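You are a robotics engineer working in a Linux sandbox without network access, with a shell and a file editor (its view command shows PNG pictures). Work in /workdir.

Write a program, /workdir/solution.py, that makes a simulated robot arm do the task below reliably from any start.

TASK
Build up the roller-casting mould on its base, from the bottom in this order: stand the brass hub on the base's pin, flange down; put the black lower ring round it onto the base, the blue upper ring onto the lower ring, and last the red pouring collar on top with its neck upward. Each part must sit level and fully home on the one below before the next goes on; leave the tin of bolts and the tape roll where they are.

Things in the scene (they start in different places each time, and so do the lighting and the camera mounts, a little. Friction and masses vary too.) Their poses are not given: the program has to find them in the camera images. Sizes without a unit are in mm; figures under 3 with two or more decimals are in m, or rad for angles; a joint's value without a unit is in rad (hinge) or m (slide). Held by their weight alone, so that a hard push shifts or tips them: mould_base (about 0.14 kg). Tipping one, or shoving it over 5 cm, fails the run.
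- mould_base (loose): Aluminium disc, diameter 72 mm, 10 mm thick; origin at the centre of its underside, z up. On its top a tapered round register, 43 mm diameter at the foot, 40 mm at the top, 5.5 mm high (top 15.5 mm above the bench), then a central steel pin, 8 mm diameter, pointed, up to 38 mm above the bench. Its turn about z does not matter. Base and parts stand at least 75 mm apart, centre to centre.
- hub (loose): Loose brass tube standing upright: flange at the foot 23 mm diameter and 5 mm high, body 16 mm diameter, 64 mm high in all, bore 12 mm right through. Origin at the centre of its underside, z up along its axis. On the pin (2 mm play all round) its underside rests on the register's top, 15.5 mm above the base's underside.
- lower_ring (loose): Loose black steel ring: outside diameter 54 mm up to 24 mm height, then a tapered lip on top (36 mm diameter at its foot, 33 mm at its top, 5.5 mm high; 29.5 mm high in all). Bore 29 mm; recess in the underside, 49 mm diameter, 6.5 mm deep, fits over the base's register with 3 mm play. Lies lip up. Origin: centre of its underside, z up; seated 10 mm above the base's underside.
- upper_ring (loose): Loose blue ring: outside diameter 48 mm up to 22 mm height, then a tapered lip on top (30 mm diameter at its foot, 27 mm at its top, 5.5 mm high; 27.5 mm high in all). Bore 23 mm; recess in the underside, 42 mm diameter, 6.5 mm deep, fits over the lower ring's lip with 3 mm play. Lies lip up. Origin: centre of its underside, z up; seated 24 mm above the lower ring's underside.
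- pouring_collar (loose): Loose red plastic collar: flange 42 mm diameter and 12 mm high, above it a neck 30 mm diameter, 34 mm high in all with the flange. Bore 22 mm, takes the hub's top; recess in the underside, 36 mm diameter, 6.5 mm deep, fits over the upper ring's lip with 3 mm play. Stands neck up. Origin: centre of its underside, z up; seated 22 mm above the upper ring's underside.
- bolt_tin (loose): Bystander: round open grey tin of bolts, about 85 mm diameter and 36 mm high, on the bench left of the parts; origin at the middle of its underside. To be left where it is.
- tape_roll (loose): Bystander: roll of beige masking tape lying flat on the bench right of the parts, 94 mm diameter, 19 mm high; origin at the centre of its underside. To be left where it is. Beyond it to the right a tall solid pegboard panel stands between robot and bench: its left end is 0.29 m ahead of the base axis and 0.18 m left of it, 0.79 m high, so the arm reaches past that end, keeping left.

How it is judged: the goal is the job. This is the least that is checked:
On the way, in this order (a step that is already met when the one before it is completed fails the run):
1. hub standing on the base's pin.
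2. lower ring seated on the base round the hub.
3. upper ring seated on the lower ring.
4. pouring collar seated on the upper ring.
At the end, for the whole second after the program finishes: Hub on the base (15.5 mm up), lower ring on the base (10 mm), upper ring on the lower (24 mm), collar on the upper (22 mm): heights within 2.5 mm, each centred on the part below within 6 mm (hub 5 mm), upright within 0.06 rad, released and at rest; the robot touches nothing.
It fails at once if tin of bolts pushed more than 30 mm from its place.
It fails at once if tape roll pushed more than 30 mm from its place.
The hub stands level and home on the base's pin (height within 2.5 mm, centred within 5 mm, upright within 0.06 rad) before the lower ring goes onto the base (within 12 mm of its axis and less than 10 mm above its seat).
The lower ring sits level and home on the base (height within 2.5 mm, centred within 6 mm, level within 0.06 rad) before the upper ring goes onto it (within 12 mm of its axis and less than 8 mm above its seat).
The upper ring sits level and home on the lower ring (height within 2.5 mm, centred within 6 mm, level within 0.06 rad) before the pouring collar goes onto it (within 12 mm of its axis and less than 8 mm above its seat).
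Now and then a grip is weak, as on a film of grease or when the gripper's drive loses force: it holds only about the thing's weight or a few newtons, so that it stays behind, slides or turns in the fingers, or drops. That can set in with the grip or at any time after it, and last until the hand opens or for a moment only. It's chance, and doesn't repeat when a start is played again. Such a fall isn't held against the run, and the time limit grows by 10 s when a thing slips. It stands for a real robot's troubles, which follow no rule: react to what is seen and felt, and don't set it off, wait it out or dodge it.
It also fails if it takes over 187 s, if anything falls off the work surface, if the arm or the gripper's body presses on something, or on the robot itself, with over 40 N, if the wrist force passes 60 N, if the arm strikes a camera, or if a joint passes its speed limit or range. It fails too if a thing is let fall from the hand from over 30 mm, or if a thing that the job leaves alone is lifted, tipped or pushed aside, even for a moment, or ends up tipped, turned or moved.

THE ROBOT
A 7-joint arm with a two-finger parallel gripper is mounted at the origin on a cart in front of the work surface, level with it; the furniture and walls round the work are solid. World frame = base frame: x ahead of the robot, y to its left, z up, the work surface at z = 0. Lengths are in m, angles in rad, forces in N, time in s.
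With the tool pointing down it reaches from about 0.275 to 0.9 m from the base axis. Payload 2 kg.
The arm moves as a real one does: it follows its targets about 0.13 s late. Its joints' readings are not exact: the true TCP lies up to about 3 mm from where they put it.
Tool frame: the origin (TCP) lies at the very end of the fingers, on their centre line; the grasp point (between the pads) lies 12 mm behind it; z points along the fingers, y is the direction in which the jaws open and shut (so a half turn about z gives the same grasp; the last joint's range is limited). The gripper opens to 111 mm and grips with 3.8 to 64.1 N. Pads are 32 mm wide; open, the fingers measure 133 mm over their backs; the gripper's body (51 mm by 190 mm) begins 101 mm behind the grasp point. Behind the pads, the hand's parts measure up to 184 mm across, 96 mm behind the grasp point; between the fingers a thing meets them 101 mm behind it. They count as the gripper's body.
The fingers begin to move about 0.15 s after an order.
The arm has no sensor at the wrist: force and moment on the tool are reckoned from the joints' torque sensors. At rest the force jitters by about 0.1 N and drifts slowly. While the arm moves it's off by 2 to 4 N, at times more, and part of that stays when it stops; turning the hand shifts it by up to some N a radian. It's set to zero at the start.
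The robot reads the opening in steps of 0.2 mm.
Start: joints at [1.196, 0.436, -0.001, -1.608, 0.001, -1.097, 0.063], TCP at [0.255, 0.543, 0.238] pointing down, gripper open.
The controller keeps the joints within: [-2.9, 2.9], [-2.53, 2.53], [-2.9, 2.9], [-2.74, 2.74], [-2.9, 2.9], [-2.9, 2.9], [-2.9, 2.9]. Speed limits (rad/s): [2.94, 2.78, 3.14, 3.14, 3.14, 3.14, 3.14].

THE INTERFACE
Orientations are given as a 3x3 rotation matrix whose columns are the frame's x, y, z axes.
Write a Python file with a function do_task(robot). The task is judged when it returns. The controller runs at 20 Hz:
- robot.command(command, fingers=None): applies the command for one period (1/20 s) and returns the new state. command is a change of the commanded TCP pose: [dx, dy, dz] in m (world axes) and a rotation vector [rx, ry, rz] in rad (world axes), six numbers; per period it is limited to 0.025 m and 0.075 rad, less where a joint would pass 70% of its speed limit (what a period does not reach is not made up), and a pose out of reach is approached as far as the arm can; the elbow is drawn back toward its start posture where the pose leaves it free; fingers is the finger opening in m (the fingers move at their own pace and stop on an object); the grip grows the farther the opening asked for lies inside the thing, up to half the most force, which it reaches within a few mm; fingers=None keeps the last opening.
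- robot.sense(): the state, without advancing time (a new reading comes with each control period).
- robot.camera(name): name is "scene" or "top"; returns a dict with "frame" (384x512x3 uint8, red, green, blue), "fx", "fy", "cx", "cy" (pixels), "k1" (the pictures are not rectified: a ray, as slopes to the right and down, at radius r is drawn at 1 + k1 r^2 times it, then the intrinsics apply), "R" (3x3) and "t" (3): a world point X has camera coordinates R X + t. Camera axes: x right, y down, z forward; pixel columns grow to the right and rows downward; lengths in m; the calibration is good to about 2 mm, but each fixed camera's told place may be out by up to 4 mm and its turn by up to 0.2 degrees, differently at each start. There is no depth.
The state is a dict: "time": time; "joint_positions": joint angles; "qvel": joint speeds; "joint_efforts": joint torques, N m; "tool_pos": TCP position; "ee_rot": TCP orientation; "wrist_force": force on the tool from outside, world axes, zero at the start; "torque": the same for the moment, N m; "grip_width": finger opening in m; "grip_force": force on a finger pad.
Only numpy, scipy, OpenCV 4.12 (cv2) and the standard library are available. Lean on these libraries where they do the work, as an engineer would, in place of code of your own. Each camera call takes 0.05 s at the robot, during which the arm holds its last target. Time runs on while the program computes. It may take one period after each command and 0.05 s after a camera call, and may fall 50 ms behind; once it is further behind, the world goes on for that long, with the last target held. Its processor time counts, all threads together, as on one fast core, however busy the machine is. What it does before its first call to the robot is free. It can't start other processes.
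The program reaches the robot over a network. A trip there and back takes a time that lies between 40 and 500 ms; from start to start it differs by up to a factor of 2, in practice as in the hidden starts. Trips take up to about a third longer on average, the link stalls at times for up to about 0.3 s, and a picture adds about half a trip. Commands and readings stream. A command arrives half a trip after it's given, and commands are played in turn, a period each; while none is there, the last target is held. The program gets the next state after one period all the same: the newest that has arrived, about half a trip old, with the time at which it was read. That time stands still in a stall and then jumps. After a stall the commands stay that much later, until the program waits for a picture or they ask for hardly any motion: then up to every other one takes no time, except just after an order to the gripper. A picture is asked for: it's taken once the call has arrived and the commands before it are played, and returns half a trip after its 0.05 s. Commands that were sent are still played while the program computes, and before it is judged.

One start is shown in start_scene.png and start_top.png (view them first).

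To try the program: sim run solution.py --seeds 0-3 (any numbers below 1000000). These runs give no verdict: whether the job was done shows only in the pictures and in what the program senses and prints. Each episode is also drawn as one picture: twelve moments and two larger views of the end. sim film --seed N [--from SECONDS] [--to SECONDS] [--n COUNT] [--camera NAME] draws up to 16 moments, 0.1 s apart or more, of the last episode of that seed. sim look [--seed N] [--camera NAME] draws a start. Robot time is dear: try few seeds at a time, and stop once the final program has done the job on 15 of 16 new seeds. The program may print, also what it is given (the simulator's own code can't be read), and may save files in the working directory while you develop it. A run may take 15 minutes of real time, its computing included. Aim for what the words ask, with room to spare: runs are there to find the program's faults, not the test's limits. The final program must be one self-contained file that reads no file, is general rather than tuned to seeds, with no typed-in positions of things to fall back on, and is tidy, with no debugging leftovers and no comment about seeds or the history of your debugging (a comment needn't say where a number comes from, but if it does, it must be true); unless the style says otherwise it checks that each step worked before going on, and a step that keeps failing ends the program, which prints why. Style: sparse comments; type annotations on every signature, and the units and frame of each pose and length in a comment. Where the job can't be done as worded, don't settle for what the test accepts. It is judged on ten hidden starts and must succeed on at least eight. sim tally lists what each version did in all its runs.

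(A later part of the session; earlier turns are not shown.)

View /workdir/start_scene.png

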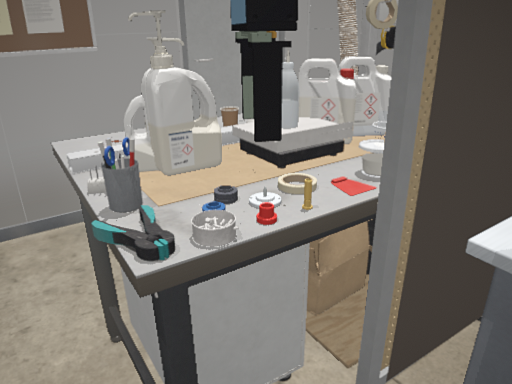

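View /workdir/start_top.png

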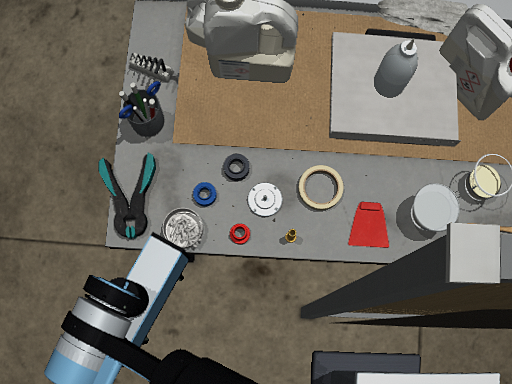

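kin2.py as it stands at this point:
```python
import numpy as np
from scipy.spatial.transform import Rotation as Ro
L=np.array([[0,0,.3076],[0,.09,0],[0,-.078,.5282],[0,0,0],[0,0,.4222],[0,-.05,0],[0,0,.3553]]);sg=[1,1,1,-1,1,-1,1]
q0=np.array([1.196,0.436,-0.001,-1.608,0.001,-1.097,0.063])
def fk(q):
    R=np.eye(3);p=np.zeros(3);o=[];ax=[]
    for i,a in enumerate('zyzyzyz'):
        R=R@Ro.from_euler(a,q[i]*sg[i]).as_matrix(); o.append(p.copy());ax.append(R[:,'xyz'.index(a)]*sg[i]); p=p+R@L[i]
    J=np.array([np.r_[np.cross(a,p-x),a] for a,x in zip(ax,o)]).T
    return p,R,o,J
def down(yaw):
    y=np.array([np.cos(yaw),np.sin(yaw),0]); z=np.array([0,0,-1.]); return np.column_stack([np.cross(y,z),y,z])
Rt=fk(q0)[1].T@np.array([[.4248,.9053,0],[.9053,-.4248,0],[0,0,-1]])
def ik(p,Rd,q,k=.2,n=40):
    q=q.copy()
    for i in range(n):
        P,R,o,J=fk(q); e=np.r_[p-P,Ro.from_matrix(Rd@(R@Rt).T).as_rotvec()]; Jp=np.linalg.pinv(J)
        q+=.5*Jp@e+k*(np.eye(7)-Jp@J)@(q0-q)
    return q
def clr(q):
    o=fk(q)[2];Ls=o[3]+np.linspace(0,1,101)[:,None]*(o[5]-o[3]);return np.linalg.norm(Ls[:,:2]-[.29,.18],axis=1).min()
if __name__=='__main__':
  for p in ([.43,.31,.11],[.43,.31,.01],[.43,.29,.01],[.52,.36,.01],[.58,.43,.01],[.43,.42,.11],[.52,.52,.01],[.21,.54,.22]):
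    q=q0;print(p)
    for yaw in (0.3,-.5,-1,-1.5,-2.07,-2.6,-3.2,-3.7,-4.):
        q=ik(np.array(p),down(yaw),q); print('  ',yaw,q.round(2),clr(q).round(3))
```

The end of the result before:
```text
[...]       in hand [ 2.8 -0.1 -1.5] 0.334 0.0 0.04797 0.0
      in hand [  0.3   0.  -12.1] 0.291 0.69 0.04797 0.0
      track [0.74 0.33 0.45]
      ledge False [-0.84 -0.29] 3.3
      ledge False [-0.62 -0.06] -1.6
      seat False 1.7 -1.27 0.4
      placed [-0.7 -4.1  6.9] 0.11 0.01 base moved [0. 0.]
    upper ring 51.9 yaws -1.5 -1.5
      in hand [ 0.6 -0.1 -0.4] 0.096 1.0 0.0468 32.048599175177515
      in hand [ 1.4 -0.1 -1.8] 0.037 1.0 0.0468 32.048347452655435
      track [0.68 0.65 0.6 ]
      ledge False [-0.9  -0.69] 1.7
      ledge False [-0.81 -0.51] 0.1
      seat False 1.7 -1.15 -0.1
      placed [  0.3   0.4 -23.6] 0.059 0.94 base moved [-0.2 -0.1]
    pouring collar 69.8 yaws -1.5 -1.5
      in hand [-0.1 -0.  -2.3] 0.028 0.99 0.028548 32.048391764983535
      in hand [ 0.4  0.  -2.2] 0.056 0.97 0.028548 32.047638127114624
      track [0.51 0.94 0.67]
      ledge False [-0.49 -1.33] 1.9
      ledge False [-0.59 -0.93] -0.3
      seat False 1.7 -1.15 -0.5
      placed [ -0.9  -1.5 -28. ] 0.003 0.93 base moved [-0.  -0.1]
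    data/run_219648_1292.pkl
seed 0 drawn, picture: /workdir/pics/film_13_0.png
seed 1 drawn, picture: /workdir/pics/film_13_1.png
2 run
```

```bash
cd /workdir; cat > an.py <<'E'
import pickle,sys,numpy as np
from kin2 import *
np.set_printoptions(precision=3,suppress=True,linewidth=200)
L=pickle.load(open(sys.argv[1],'rb')); a,b,k=float(sys.argv[2]),float(sys.argv[3]),int(sys.argv[4]); f=None
for i,(kind,c,s) in enumerate(L):
    if kind=='cam': 
        if a<t<b: print('cam',c)
        continue
    t=s['time']
    if kind=='cmd' and c[1] is not None: f=c[1]
    if a<t<b and i%k==0:
        R=s['ee_rot']; q=s['joint_positions']
        print(f"{t:.2f}",(s['tool_pos']*1e3).round(1),f"{np.arctan2(R[1,1],R[0,1]):.2f}",q.round(2),f"{clr(q):.3f}",s['wrist_force'].round(1),f"{(f or 0)*1e3:.1f} {s['grip_width']*1e3:.1f} {s['grip_force']:.1f}")
E
python3 an.py data/run_219476_1291.pkl 0 12 4; echo; python3 an.py data/run_219648_1292.pkl 36.5 41.5 1
```

View /workdir/pics/film_13_1.png

```text
0.20 [254.7 542.8 238.2] -0.44 [ 1.2   0.44 -0.   -1.61  0.   -1.1   0.06] 0.216 [-0.2 -0.1 -0.1] 0.0 111.2 0.0
0.39 [254.6 542.8 238.2] -0.44 [ 1.2   0.44 -0.   -1.61  0.   -1.1   0.06] 0.216 [-0.  -0.1 -0. ] 0.0 111.2 0.0
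0.57 [254.6 542.8 238.2] -0.44 [ 1.2   0.44 -0.   -1.61  0.   -1.1   0.07] 0.216 [-0.   0.3 -1. ] 0.0 111.2 0.0
0.75 [254.  542.5 238.4] -0.51 [ 1.21  0.44 -0.01 -1.61  0.01 -1.09  0.13] 0.218 [ 0.9  1.3 -1.1] 0.0 111.2 0.0
0.97 [249.5 540.3 235.8] -0.70 [ 1.24  0.44 -0.05 -1.62  0.03 -1.08  0.31] 0.225 [2.3 1.1 0.2] 0.0 111.2 0.0
1.20 [242.9 537.  231. ] -0.97 [ 1.29  0.45 -0.11 -1.62  0.05 -1.07  0.56] 0.235 [ 4.1  0.3 -0.4] 0.0 111.2 0.0
1.41 [236.8 534.  226.5] -1.22 [ 1.33  0.45 -0.16 -1.63  0.08 -1.06  0.8 ] 0.243 [ 4.2  0.2 -0.3] 0.0 111.2 0.0
cam top
2.41 [230.5 530.3 220.3] -1.50 [ 1.36  0.46 -0.19 -1.65  0.09 -1.04  1.07] 0.250 [ 4.1 -1.6 -2.2] 56.0 111.2 0.0
2.57 [230.5 530.3 220.3] -1.50 [ 1.36  0.46 -0.19 -1.65  0.09 -1.04  1.07] 0.250 [ 4.2 -1.8 -2. ] 56.0 111.2 0.0
2.81 [230.4 530.3 220.3] -1.50 [ 1.36  0.46 -0.19 -1.65  0.09 -1.04  1.07] 0.250 [ 4.2 -1.9 -2.1] 56.0 111.2 0.0
2.96 [230.2 530.6 220. ] -1.50 [ 1.36  0.46 -0.18 -1.65  0.09 -1.04  1.08] 0.249 [ 4.4 -2.2 -0.8] 56.0 104.8 0.0
3.16 [241.2 527.5 217.7] -1.55 [ 1.34  0.46 -0.18 -1.65  0.09 -1.04  1.11] 0.244 [ 2.  -3.3 -0.5] 56.0 59.4 0.0
3.36 [270.5 518.  207.4] -1.69 [ 1.3   0.49 -0.2  -1.64  0.11 -1.02  1.18] 0.232 [ 0.5 -5.1 -0.2] 56.0 56.2 0.0
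3.60 [320.8 502.7 191.2] -1.91 [ 1.23  0.53 -0.23 -1.62  0.14 -1.01  1.29] 0.214 [ 3.1 -6.8 -1.8] 56.0 55.9 0.0
3.83 [356.8 493.4 180. ] -2.09 [ 1.18  0.57 -0.26 -1.59  0.16 -1.    1.39] 0.200 [ 0.5 -5.7  0.8] 56.0 55.9 0.0
3.96 [392.  482.7 169. ] -2.25 [ 1.13  0.61 -0.28 -1.56  0.19 -1.    1.48] 0.188 [ 1.6 -6.6  0.5] 56.0 55.9 0.0
4.20 [460.  461.7 146.1] -2.56 [ 1.03  0.69 -0.3  -1.49  0.23 -1.    1.66] 0.166 [ 1.4 -7.8  0.5] 56.0 55.9 0.0
4.39 [507.  447.2 130.7] -2.77 [ 0.96  0.75 -0.31 -1.42  0.25 -1.01  1.8 ] 0.150 [ 0.4 -8.7 -0.8] 56.0 55.9 0.0
4.62 [550.3 432.7 116.9] -2.97 [ 0.89  0.8  -0.31 -1.36  0.26 -1.02  1.94] 0.135 [ -0.4 -10.3  -0.2] 56.0 55.9 0.0
4.76 [564.7 428.5 111.8] -3.04 [ 0.87  0.82 -0.3  -1.34  0.25 -1.03  1.99] 0.129 [  0.5 -10.4  -2.2] 56.0 55.9 0.0
4.97 [571.4 427.2 108.3] -3.07 [ 0.85  0.82 -0.28 -1.33  0.24 -1.03  2.03] 0.122 [ -1.8 -10.2  -0.3] 56.0 55.9 0.0
5.19 [571.5 430.1  90.3] -3.07 [ 0.83  0.83 -0.25 -1.35  0.22 -0.98  2.04] 0.119 [ -0.6 -11.5   3. ] 56.0 55.9 0.0
5.40 [570.4 428.   56.6] -3.07 [ 0.82  0.86 -0.22 -1.37  0.2  -0.93  2.05] 0.119 [  0.3 -10.7  -0.8] 56.0 55.9 0.0
5.58 [570.5 427.5  44.1] -3.07 [ 0.81  0.87 -0.2  -1.38  0.19 -0.91  2.06] 0.117 [  0.2 -10.2   0.2] 56.0 55.9 0.0
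5.82 [571.9 428.8  39.4] -3.07 [ 0.79  0.87 -0.17 -1.39  0.17 -0.89  2.08] 0.114 [-0.8 -9.3  0.5] 56.0 55.9 0.0
5.95 [571.9 428.9  32.1] -3.07 [ 0.79  0.88 -0.16 -1.4   0.16 -0.88  2.08] 0.113 [  0.8 -10.7   0.1] 56.0 55.9 0.0
6.17 [571.  428.   18.6] -3.07 [ 0.78  0.89 -0.14 -1.4   0.14 -0.86  2.09] 0.112 [ 0.8 -9.5  0.3] 56.0 55.9 0.0
6.32 [571.  427.9  16.3] -3.07 [ 0.77  0.89 -0.13 -1.41  0.13 -0.86  2.1 ] 0.111 [ 0.7 -9.7  0.3] 52.2 55.9 0.0
6.62 [571.4 428.4  17.3] -3.07 [ 0.76  0.88 -0.11 -1.41  0.11 -0.85  2.12] 0.106 [-0.1 -9.8 -0. ] 44.7 55.9 0.0
6.75 [571.4 428.4  17.4] -3.07 [ 0.76  0.88 -0.1  -1.42  0.11 -0.85  2.12] 0.105 [ 0.1 -9.3 -0.1] 37.2 55.9 0.0
7.02 [571.3 428.3  17.3] -3.07 [ 0.75  0.88 -0.09 -1.42  0.09 -0.85  2.13] 0.102 [-0.3 -9.1 -0.4] 29.6 54.8 0.0
7.17 [571.3 428.3  17.3] -3.07 [ 0.74  0.87 -0.08 -1.42  0.08 -0.85  2.14] 0.100 [-0.4 -8.9 -0.4] 24.0 48.9 0.0
7.41 [571.3 428.3  17.3] -3.07 [ 0.74  0.87 -0.07 -1.43  0.07 -0.85  2.15] 0.098 [-0.3 -9.2 -0.4] 24.0 40.2 0.0
7.63 [571.3 428.3  17.3] -3.07 [ 0.73  0.87 -0.06 -1.43  0.06 -0.85  2.15] 0.096 [ 0.  -9.1 -0.5] 24.0 32.1 0.1
7.78 [571.3 428.3  17.3] -3.07 [ 0.73  0.87 -0.05 -1.43  0.05 -0.85  2.16] 0.095 [ 0.6 -8.9 -1. ] 24.0 29.5 32.0
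7.99 [571.3 428.3  17.3] -3.07 [ 0.72  0.87 -0.05 -1.43  0.05 -0.85  2.16] 0.094 [ 0.6 -9.  -0.9] 26.9 29.5 32.1
8.22 [571.3 428.3  17.3] -3.07 [ 0.72  0.86 -0.04 -1.43  0.04 -0.84  2.17] 0.092 [ 0.6 -8.9 -0.8] 38.5 29.5 32.0
8.35 [571.3 428.3  17.3] -3.07 [ 0.72  0.86 -0.03 -1.44  0.03 -0.84  2.17] 0.091 [ 0.5 -9.  -0.7] 50.2 29.5 32.1
8.62 [571.3 428.3  17.3] -3.07 [ 0.71  0.86 -0.03 -1.44  0.02 -0.84  2.18] 0.090 [ 0.6 -9.  -0.9] 56.0 29.5 32.0
8.80 [571.4 428.3  17.3] -3.07 [ 0.71  0.86 -0.02 -1.44  0.02 -0.84  2.18] 0.089 [ 0.8 -9.  -0.7] 56.0 33.2 0.0
9.03 [571.4 428.3  17.3] -3.07 [ 0.71  0.86 -0.01 -1.44  0.01 -0.84  2.19] 0.088 [ 0.5 -9.2 -0.6] 56.0 46.3 0.0
9.21 [571.3 428.3  17.3] -3.07 [ 0.7   0.86 -0.01 -1.44  0.01 -0.84  2.19] 0.087 [ 0.3 -9.3 -0.7] 56.0 55.2 0.0
9.42 [571.3 428.3  17.3] -3.07 [ 0.7   0.86 -0.01 -1.44  0.   -0.84  2.19] 0.086 [ 0.4 -9.2 -0.7] 56.0 55.9 0.0
9.62 [571.3 428.3  17.3] -3.07 [ 0.7   0.86 -0.   -1.45  0.   -0.84  2.2 ] 0.086 [ 0.4 -9.3 -0.6] 56.0 55.9 0.0
9.77 [571.3 428.3  17.4] -3.07 [ 0.7   0.85  0.   -1.45 -0.   -0.84  2.2 ] 0.085 [-0.1 -9.5 -0.6] 56.0 55.9 0.0
10.03 [570.2 427.4  33.8] -3.07 [ 0.69  0.83  0.01 -1.44 -0.01 -0.87  2.2 ] 0.079 [-1.5 -9.2 -3.7] 56.0 55.9 0.0
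10.21 [572.1 428.8  60.2] -3.07 [ 0.69  0.8   0.01 -1.43 -0.01 -0.91  2.2 ] 0.071 [ -0.8 -10.9  -2.2] 56.0 55.9 0.0
10.43 [572.  428.9  71.5] -3.07 [ 0.69  0.79  0.01 -1.43 -0.01 -0.93  2.2 ] 0.068 [  0.  -10.1  -2.2] 56.0 55.9 0.0
10.62 [571.2 428.5  69.5] -3.01 [ 0.68  0.79  0.03 -1.43 -0.03 -0.93  2.16] 0.065 [ 0.9 -9.9  0.3] 56.0 55.9 0.0
10.74 [570.7 428.1  68.8] -2.94 [ 0.67  0.78  0.05 -1.44 -0.04 -0.93  2.1 ] 0.062 [ 0.9 -8.7 -0.1] 56.0 55.9 0.0

36.51 [502.4 495.1  42.2] -1.50 [ 0.81  0.81  0.03 -1.47 -0.03 -0.87  0.78] 0.112 [-2.9 -0.3 -1.9] 66.0 66.0 0.0
36.54 [502.5 495.   40.4] -1.50 [ 0.81  0.81  0.03 -1.47 -0.03 -0.87  0.78] 0.112 [-2.9  1.3 -0.9] 66.0 66.0 0.0
36.59 [502.8 495.   39.1] -1.50 [ 0.81  0.81  0.03 -1.47 -0.03 -0.86  0.78] 0.112 [-2.3  0.1 -0.1] 66.0 66.0 0.0
36.66 [503.5 495.4  38.8] -1.50 [ 0.81  0.81  0.03 -1.47 -0.03 -0.86  0.79] 0.112 [-3.4 -0.1  0.8] 66.0 66.0 0.0
36.71 [504.1 495.8  38.6] -1.50 [ 0.81  0.81  0.03 -1.47 -0.03 -0.86  0.79] 0.112 [-3.3 -0.4  1.7] 66.0 66.0 0.0
36.76 [504.5 496.1  37.8] -1.50 [ 0.81  0.81  0.03 -1.47 -0.03 -0.85  0.79] 0.112 [-3.4 -0.5  1. ] 66.0 66.0 0.0
36.80 [504.7 496.3  36.3] -1.50 [ 0.81  0.81  0.03 -1.47 -0.03 -0.85  0.79] 0.113 [-3.1 -0.3  0.6] 66.0 66.0 0.0
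36.85 [504.6 496.3  33.7] -1.50 [ 0.81  0.82  0.03 -1.48 -0.03 -0.85  0.79] 0.113 [-4.2 -0.4  1.7] 66.0 66.0 0.0
36.90 [504.4 496.1  30.2] -1.50 [ 0.81  0.82  0.03 -1.48 -0.04 -0.84  0.79] 0.114 [-3.2 -0.8  2.2] 66.0 66.0 0.0
36.95 [504.2 495.8  26.3] -1.50 [ 0.81  0.83  0.04 -1.48 -0.04 -0.84  0.79] 0.115 [-2.5  0.2  2.3] 66.0 66.0 0.0
37.00 [503.9 495.6  22.2] -1.50 [ 0.81  0.83  0.04 -1.48 -0.04 -0.83  0.79] 0.116 [-3.  -0.6  2. ] 66.0 66.0 0.0
37.01 [503.8 495.5  21.5] -1.50 [ 0.81  0.83  0.04 -1.48 -0.04 -0.83  0.79] 0.116 [-2.6 -0.5  2.3] 66.0 66.0 0.0
37.06 [503.6 495.3  17.7] -1.50 [ 0.81  0.84  0.04 -1.48 -0.04 -0.82  0.79] 0.117 [-2.9  0.7  2.4] 66.0 66.0 0.0
37.11 [503.5 495.2  14.2] -1.50 [ 0.81  0.84  0.04 -1.48 -0.04 -0.82  0.79] 0.118 [-3.   1.4  0.8] 66.0 66.0 0.0
37.21 [503.4 495.1   9. ] -1.50 [ 0.81  0.85  0.04 -1.48 -0.04 -0.81  0.79] 0.119 [-2.5  0.4  0.3] 66.0 66.0 0.0
37.25 [503.4 495.1   7.5] -1.50 [ 0.81  0.85  0.04 -1.48 -0.04 -0.81  0.79] 0.119 [-3.1  0.1  0.2] 66.0 66.0 0.0
37.29 [503.4 495.1   6.6] -1.50 [ 0.81  0.85  0.04 -1.48 -0.04 -0.81  0.79] 0.119 [-2.3  0.6  0.9] 66.0 66.0 0.0
37.34 [503.5 495.2   6.1] -1.50 [ 0.81  0.85  0.04 -1.48 -0.04 -0.81  0.79] 0.120 [-2.4  0.5  0.6] 66.0 66.0 0.0
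37.41 [503.7 495.3   6.1] -1.50 [ 0.81  0.85  0.04 -1.48 -0.04 -0.81  0.79] 0.120 [-2.5  0.9  0.4] 64.2 66.0 0.0
37.46 [503.7 495.4   6.1] -1.50 [ 0.81  0.85  0.04 -1.48 -0.04 -0.81  0.79] 0.119 [-2.2  0.6  0.6] 62.4 66.0 0.0
37.49 [503.8 495.4   6. ] -1.50 [ 0.81  0.85  0.04 -1.48 -0.04 -0.81  0.79] 0.119 [-2.4  0.5  0.4] 60.6 66.0 0.0
37.54 [503.8 495.4   6. ] -1.50 [ 0.81  0.85  0.04 -1.48 -0.04 -0.81  0.79] 0.119 [-2.4  0.5  0.5] 58.8 66.0 0.0
37.59 [503.8 495.4   6. ] -1.50 [ 0.81  0.85  0.04 -1.48 -0.04 -0.81  0.79] 0.119 [-2.6  0.6  0.5] 57.0 66.0 0.0
37.61 [503.8 495.4   6. ] -1.50 [ 0.81  0.85  0.04 -1.48 -0.04 -0.81  0.79] 0.119 [-2.4  0.4  0.5] 55.2 66.0 0.0
37.65 [503.7 495.4   6. ] -1.50 [ 0.81  0.85  0.04 -1.48 -0.04 -0.81  0.79] 0.119 [-2.3  0.4  0.3] 53.4 66.0 0.0
37.70 [503.7 495.3   5.9] -1.50 [ 0.81  0.85  0.04 -1.48 -0.04 -0.81  0.79] 0.119 [-2.3  0.5  0.3] 51.6 66.0 0.0
37.73 [503.7 495.3   5.9] -1.50 [ 0.81  0.85  0.04 -1.48 -0.04 -0.81  0.79] 0.119 [-2.3  0.7  0.4] 49.8 66.0 0.0
37.77 [503.7 495.3   5.9] -1.50 [ 0.81  0.85  0.04 -1.48 -0.04 -0.81  0.79] 0.119 [-2.3  0.5  0.4] 48.0 66.0 0.0
37.83 [503.7 495.3   5.9] -1.50 [ 0.81  0.85  0.04 -1.49 -0.04 -0.81  0.79] 0.119 [-2.4  0.6  0.4] 48.0 66.0 0.0
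37.87 [503.7 495.3   5.8] -1.50 [ 0.81  0.85  0.04 -1.49 -0.04 -0.81  0.79] 0.119 [-2.6  0.7  0.1] 48.0 65.3 0.0
37.92 [503.7 495.3   5.9] -1.50 [ 0.81  0.85  0.04 -1.49 -0.04 -0.81  0.79] 0.119 [-2.4  0.8  0.3] 48.0 63.9 0.0
37.97 [503.7 495.3   5.9] -1.50 [ 0.81  0.85  0.04 -1.49 -0.04 -0.81  0.79] 0.119 [-2.5  0.8  0.1] 48.0 62.2 0.0
38.09 [503.8 495.4   6.2] -1.50 [ 0.81  0.85  0.04 -1.49 -0.04 -0.81  0.79] 0.119 [-2.3  0.7  0. ] 48.0 58.0 0.0
38.14 [503.8 495.4   6.3] -1.50 [ 0.81  0.85  0.04 -1.49 -0.04 -0.81  0.79] 0.119 [-2.5  0.7  0.2] 48.0 56.4 0.0
38.19 [503.8 495.4   6.3] -1.50 [ 0.81  0.85  0.04 -1.49 -0.04 -0.81  0.79] 0.119 [-2.2  0.4 -0.1] 48.0 54.5 0.3
38.23 [503.8 495.4   6.3] -1.50 [ 0.81  0.85  0.04 -1.49 -0.04 -0.81  0.79] 0.119 [-2.   0.8 -0.4] 48.0 53.4 32.1
38.28 [503.8 495.4   6.3] -1.50 [ 0.81  0.85  0.04 -1.49 -0.04 -0.81  0.79] 0.119 [-2.   0.6  0.1] 48.0 53.4 32.0
38.33 [503.8 495.4   6.3] -1.50 [ 0.81  0.85  0.04 -1.49 -0.04 -0.81  0.79] 0.119 [-2.1  0.6 -0.1] 48.0 53.4 32.0
38.39 [503.8 495.4   6.3] -1.50 [ 0.81  0.85  0.04 -1.49 -0.04 -0.81  0.79] 0.119 [-2.   0.4 -0.1] 48.0 53.4 32.0
38.44 [503.8 495.4   6.3] -1.50 [ 0.81  0.85  0.04 -1.49 -0.04 -0.81  0.79] 0.119 [-2.   0.5 -0.3] 48.0 53.4 32.0
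38.50 [503.8 495.4   6.3] -1.50 [ 0.81  0.85  0.04 -1.49 -0.04 -0.81  0.79] 0.119 [-2.   0.4 -0.3] 48.0 53.4 32.0
38.55 [503.8 495.4   6.3] -1.50 [ 0.81  0.85  0.04 -1.49 -0.04 -0.81  0.79] 0.119 [-2.   0.6 -0.3] 48.0 53.4 32.0
38.59 [503.8 495.4   6.3] -1.50 [ 0.81  0.85  0.04 -1.49 -0.04 -0.81  0.79] 0.119 [-1.9  0.6 -0.3] 48.0 53.4 32.0
38.64 [503.8 495.4   6.3] -1.50 [ 0.81  0.85  0.04 -1.49 -0.04 -0.81  0.79] 0.119 [-2.   0.6 -0.4] 48.0 53.4 32.0
38.69 [503.8 495.4   6.3] -1.50 [ 0.81  0.85  0.04 -1.49 -0.04 -0.81  0.79] 0.119 [-2.2  0.2  0.2] 48.0 52.4 22.8
38.74 [503.8 495.5   6.3] -1.50 [ 0.81  0.85  0.04 -1.49 -0.04 -0.81  0.79] 0.119 [-2.2  0.4 -0.2] 48.0 52.7 10.2
38.79 [503.8 495.5   6.3] -1.50 [ 0.81  0.85  0.04 -1.49 -0.04 -0.81  0.79] 0.119 [-2.1  0.6 -0.2] 48.0 52.7 9.2
38.85 [503.8 495.5   6.3] -1.50 [ 0.81  0.85  0.04 -1.49 -0.04 -0.81  0.79] 0.119 [-2.   0.5 -0.2] 48.0 52.7 9.1
38.90 [503.8 495.5   6.3] -1.50 [ 0.81  0.85  0.04 -1.49 -0.04 -0.81  0.79] 0.119 [-2.1  0.6 -0.9] 48.0 52.7 9.1
38.92 [503.8 495.5   6.4] -1.50 [ 0.81  0.85  0.04 -1.49 -0.04 -0.81  0.79] 0.119 [-2.1  0.4 -1. ] 48.0 52.7 9.1
38.92 [503.8 495.5   6.4] -1.50 [ 0.81  0.85  0.04 -1.49 -0.04 -0.81  0.79] 0.119 [-2.1  0.4 -1. ] 48.0 52.7 9.1
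38.92 [503.8 495.5   6.4] -1.50 [ 0.81  0.85  0.04 -1.49 -0.04 -0.81  0.79] 0.119 [-2.1  0.4 -1. ] 48.0 52.7 9.1
38.92 [503.8 495.5   6.4] -1.50 [ 0.81  0.85  0.04 -1.49 -0.04 -0.81  0.79] 0.119 [-2.1  0.4 -1. ] 48.0 52.7 9.1
38.92 [503.8 495.5   6.4] -1.50 [ 0.81  0.85  0.04 -1.49 -0.04 -0.81  0.79] 0.119 [-2.1  0.4 -1. ] 48.0 52.7 9.1
39.19 [503.1 494.5  20. ] -1.50 [ 0.81  0.83  0.04 -1.48 -0.04 -0.83  0.79] 0.115 [-3.1  0.5 -2.9] 48.0 52.4 9.1
39.19 [503.1 494.5  20. ] -1.50 [ 0.81  0.83  0.04 -1.48 -0.04 -0.83  0.79] 0.115 [-3.1  0.5 -2.9] 48.0 52.4 9.1
39.23 [503.4 494.8  24.6] -1.50 [ 0.81  0.83  0.04 -1.48 -0.04 -0.84  0.79] 0.114 [-4.   0.5 -1.2] 48.0 50.8 0.0
39.28 [504.3 495.6  29.4] -1.50 [ 0.81  0.82  0.04 -1.48 -0.04 -0.84  0.79] 0.113 [-2.7 -0.7 -0.8] 48.0 48.9 0.0
39.41 [505.  496.2  33.5] -1.50 [ 0.81  0.81  0.04 -1.48 -0.04 -0.84  0.79] 0.112 [-3.3  0.1 -1.6] 48.0 48.0 0.0
39.43 [504.5 495.7  33.8] -1.50 [ 0.81  0.81  0.04 -1.48 -0.04 -0.85  0.79] 0.112 [-3.6  0.5 -2.1] 48.0 48.0 0.0
39.48 [503.4 494.8  35.2] -1.50 [ 0.81  0.81  0.04 -1.48 -0.04 -0.85  0.79] 0.111 [-3.9  1.7 -2.4] 48.0 48.0 0.0
39.52 [502.6 494.1  39.2] -1.50 [ 0.81  0.81  0.04 -1.48 -0.04 -0.86  0.79] 0.110 [-2.3  0.3 -1.4] 48.0 48.0 0.0
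39.56 [502.5 494.1  43.3] -1.50 [ 0.81  0.8   0.04 -1.47 -0.04 -0.87  0.79] 0.109 [-3.   0.8 -2. ] 48.0 48.0 0.0
39.61 [502.9 494.5  50.8] -1.50 [ 0.81  0.79  0.04 -1.47 -0.04 -0.88  0.79] 0.108 [-1.7  0.9 -1.9] 48.0 48.0 0.0
39.66 [503.6 495.1  59.3] -1.50 [ 0.8   0.78  0.04 -1.47 -0.04 -0.89  0.79] 0.106 [-3.8  0.8 -2.2] 48.0 48.0 0.0
cam scene
40.31 [503.6 495.4 104. ] -1.50 [ 0.8   0.73  0.05 -1.44 -0.04 -0.97  0.79] 0.099 [-3.5  0.8 -1.1] 48.0 48.0 0.0
40.36 [503.6 495.4 104. ] -1.50 [ 0.8   0.73  0.05 -1.44 -0.04 -0.97  0.79] 0.099 [-3.7  0.7 -1.1] 48.0 48.0 0.0
40.41 [503.6 495.4 104. ] -1.50 [ 0.8   0.73  0.05 -1.44 -0.04 -0.97  0.79] 0.099 [-3.7  0.9 -0.9] 48.0 48.0 0.0
40.46 [503.6 495.4 104. ] -1.50 [ 0.8   0.73  0.05 -1.44 -0.04 -0.97  0.79] 0.099 [-3.6  0.8 -0.8] 48.0 48.0 0.0
40.51 [503.6 495.4 104. ] -1.50 [ 0.8   0.73  0.05 -1.44 -0.04 -0.97  0.79] 0.099 [-3.7  1.  -0.9] 48.0 48.0 0.0
40.53 [503.6 495.4 104. ] -1.50 [ 0.8   0.73  0.05 -1.44 -0.04 -0.97  0.79] 0.099 [-3.7  1.1 -0.8] 48.0 48.0 0.0
40.58 [503.6 495.4 104. ] -1.50 [ 0.8   0.73  0.05 -1.44 -0.04 -0.97  0.79] 0.099 [-3.5  1.  -0.9] 48.0 48.0 0.0
40.63 [503.6 495.4 104. ] -1.50 [ 0.8   0.73  0.05 -1.44 -0.04 -0.97  0.79] 0.099 [-3.5  1.  -0.8] 48.0 48.0 0.0
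40.73 [503.6 495.4 104. ] -1.50 [ 0.8   0.73  0.05 -1.44 -0.04 -0.97  0.79] 0.099 [-3.7  0.9 -0.8] 48.0 48.0 0.0
40.78 [503.6 495.4 104. ] -1.50 [ 0.8   0.73  0.05 -1.44 -0.04 -0.97  0.79] 0.099 [-3.2  1.5 -1.1] 48.0 48.0 0.0
40.83 [503.3 494.9 104. ] -1.50 [ 0.8   0.73  0.05 -1.44 -0.04 -0.97  0.79] 0.098 [-3.   1.8 -0.6] 48.0 48.0 0.0
40.88 [502.5 493.9 103.8] -1.50 [ 0.8   0.73  0.05 -1.45 -0.04 -0.97  0.79] 0.098 [-2.2  2.2  0.2] 48.0 48.0 0.0
40.93 [501.2 492.  103.6] -1.50 [ 0.8   0.73  0.05 -1.45 -0.04 -0.96  0.79] 0.098 [-2.4  1.2 -0.1] 48.0 48.0 0.0
40.98 [500.1 490.1 103.9] -1.50 [ 0.8   0.72  0.05 -1.46 -0.04 -0.96  0.79] 0.097 [-1.8  0.3 -0.2] 48.0 48.0 0.0
41.03 [499.4 488.2 104.2] -1.50 [ 0.8   0.72  0.05 -1.47 -0.04 -0.96  0.78] 0.097 [-1.5  2.3 -0.3] 48.0 48.0 0.0
41.08 [498.2 485.3 104.1] -1.50 [ 0.8   0.71  0.04 -1.48 -0.04 -0.95  0.78] 0.096 [-2.2  1.9  0.3] 48.0 48.0 0.0
41.12 [496.6 481.7 103.9] -1.50 [ 0.8   0.71  0.04 -1.49 -0.03 -0.95  0.78] 0.096 [-0.8  2.3  0.2] 48.0 48.0 0.0
41.13 [496.2 480.9 103.9] -1.50 [ 0.8   0.71  0.04 -1.49 -0.03 -0.94  0.78] 0.096 [-1.8  1.7 -0.4] 48.0 48.0 0.0
41.18 [493.6 475.5 103.7] -1.50 [ 0.8   0.7   0.04 -1.51 -0.03 -0.94  0.78] 0.095 [-2.4  2.2  0.7] 48.0 48.0 0.0
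41.23 [490.8 469.5 103.8] -1.50 [ 0.8   0.69  0.04 -1.52 -0.03 -0.93  0.77] 0.094 [-2.8  3.4 -0.5] 48.0 48.0 0.0
41.33 [485.2 457.5 104.1] -1.50 [ 0.79  0.67  0.03 -1.56 -0.03 -0.91  0.76] 0.093 [-3.4  1.7 -0.2] 48.0 48.0 0.0
41.39 [480.5 447.8 104.4] -1.50 [ 0.79  0.66  0.03 -1.59 -0.02 -0.89  0.75] 0.092 [-3.7  2.3 -0. ] 48.0 48.0 0.0
41.44 [476.8 440.1 104.5] -1.50 [ 0.79  0.65  0.02 -1.61 -0.02 -0.88  0.75] 0.092 [-3.   1.8  0.8] 48.0 48.0 0.0
41.46 [475.5 437.4 104.5] -1.50 [ 0.79  0.64  0.02 -1.62 -0.02 -0.88  0.75] 0.091 [-3.6  2.   1.3] 48.0 48.0 0.0
41.46 [475.5 437.4 104.5] -1.50 [ 0.79  0.64  0.02 -1.62 -0.02 -0.88  0.75] 0.091 [-3.6  2.   1.3] 48.0 48.0 0.0
```

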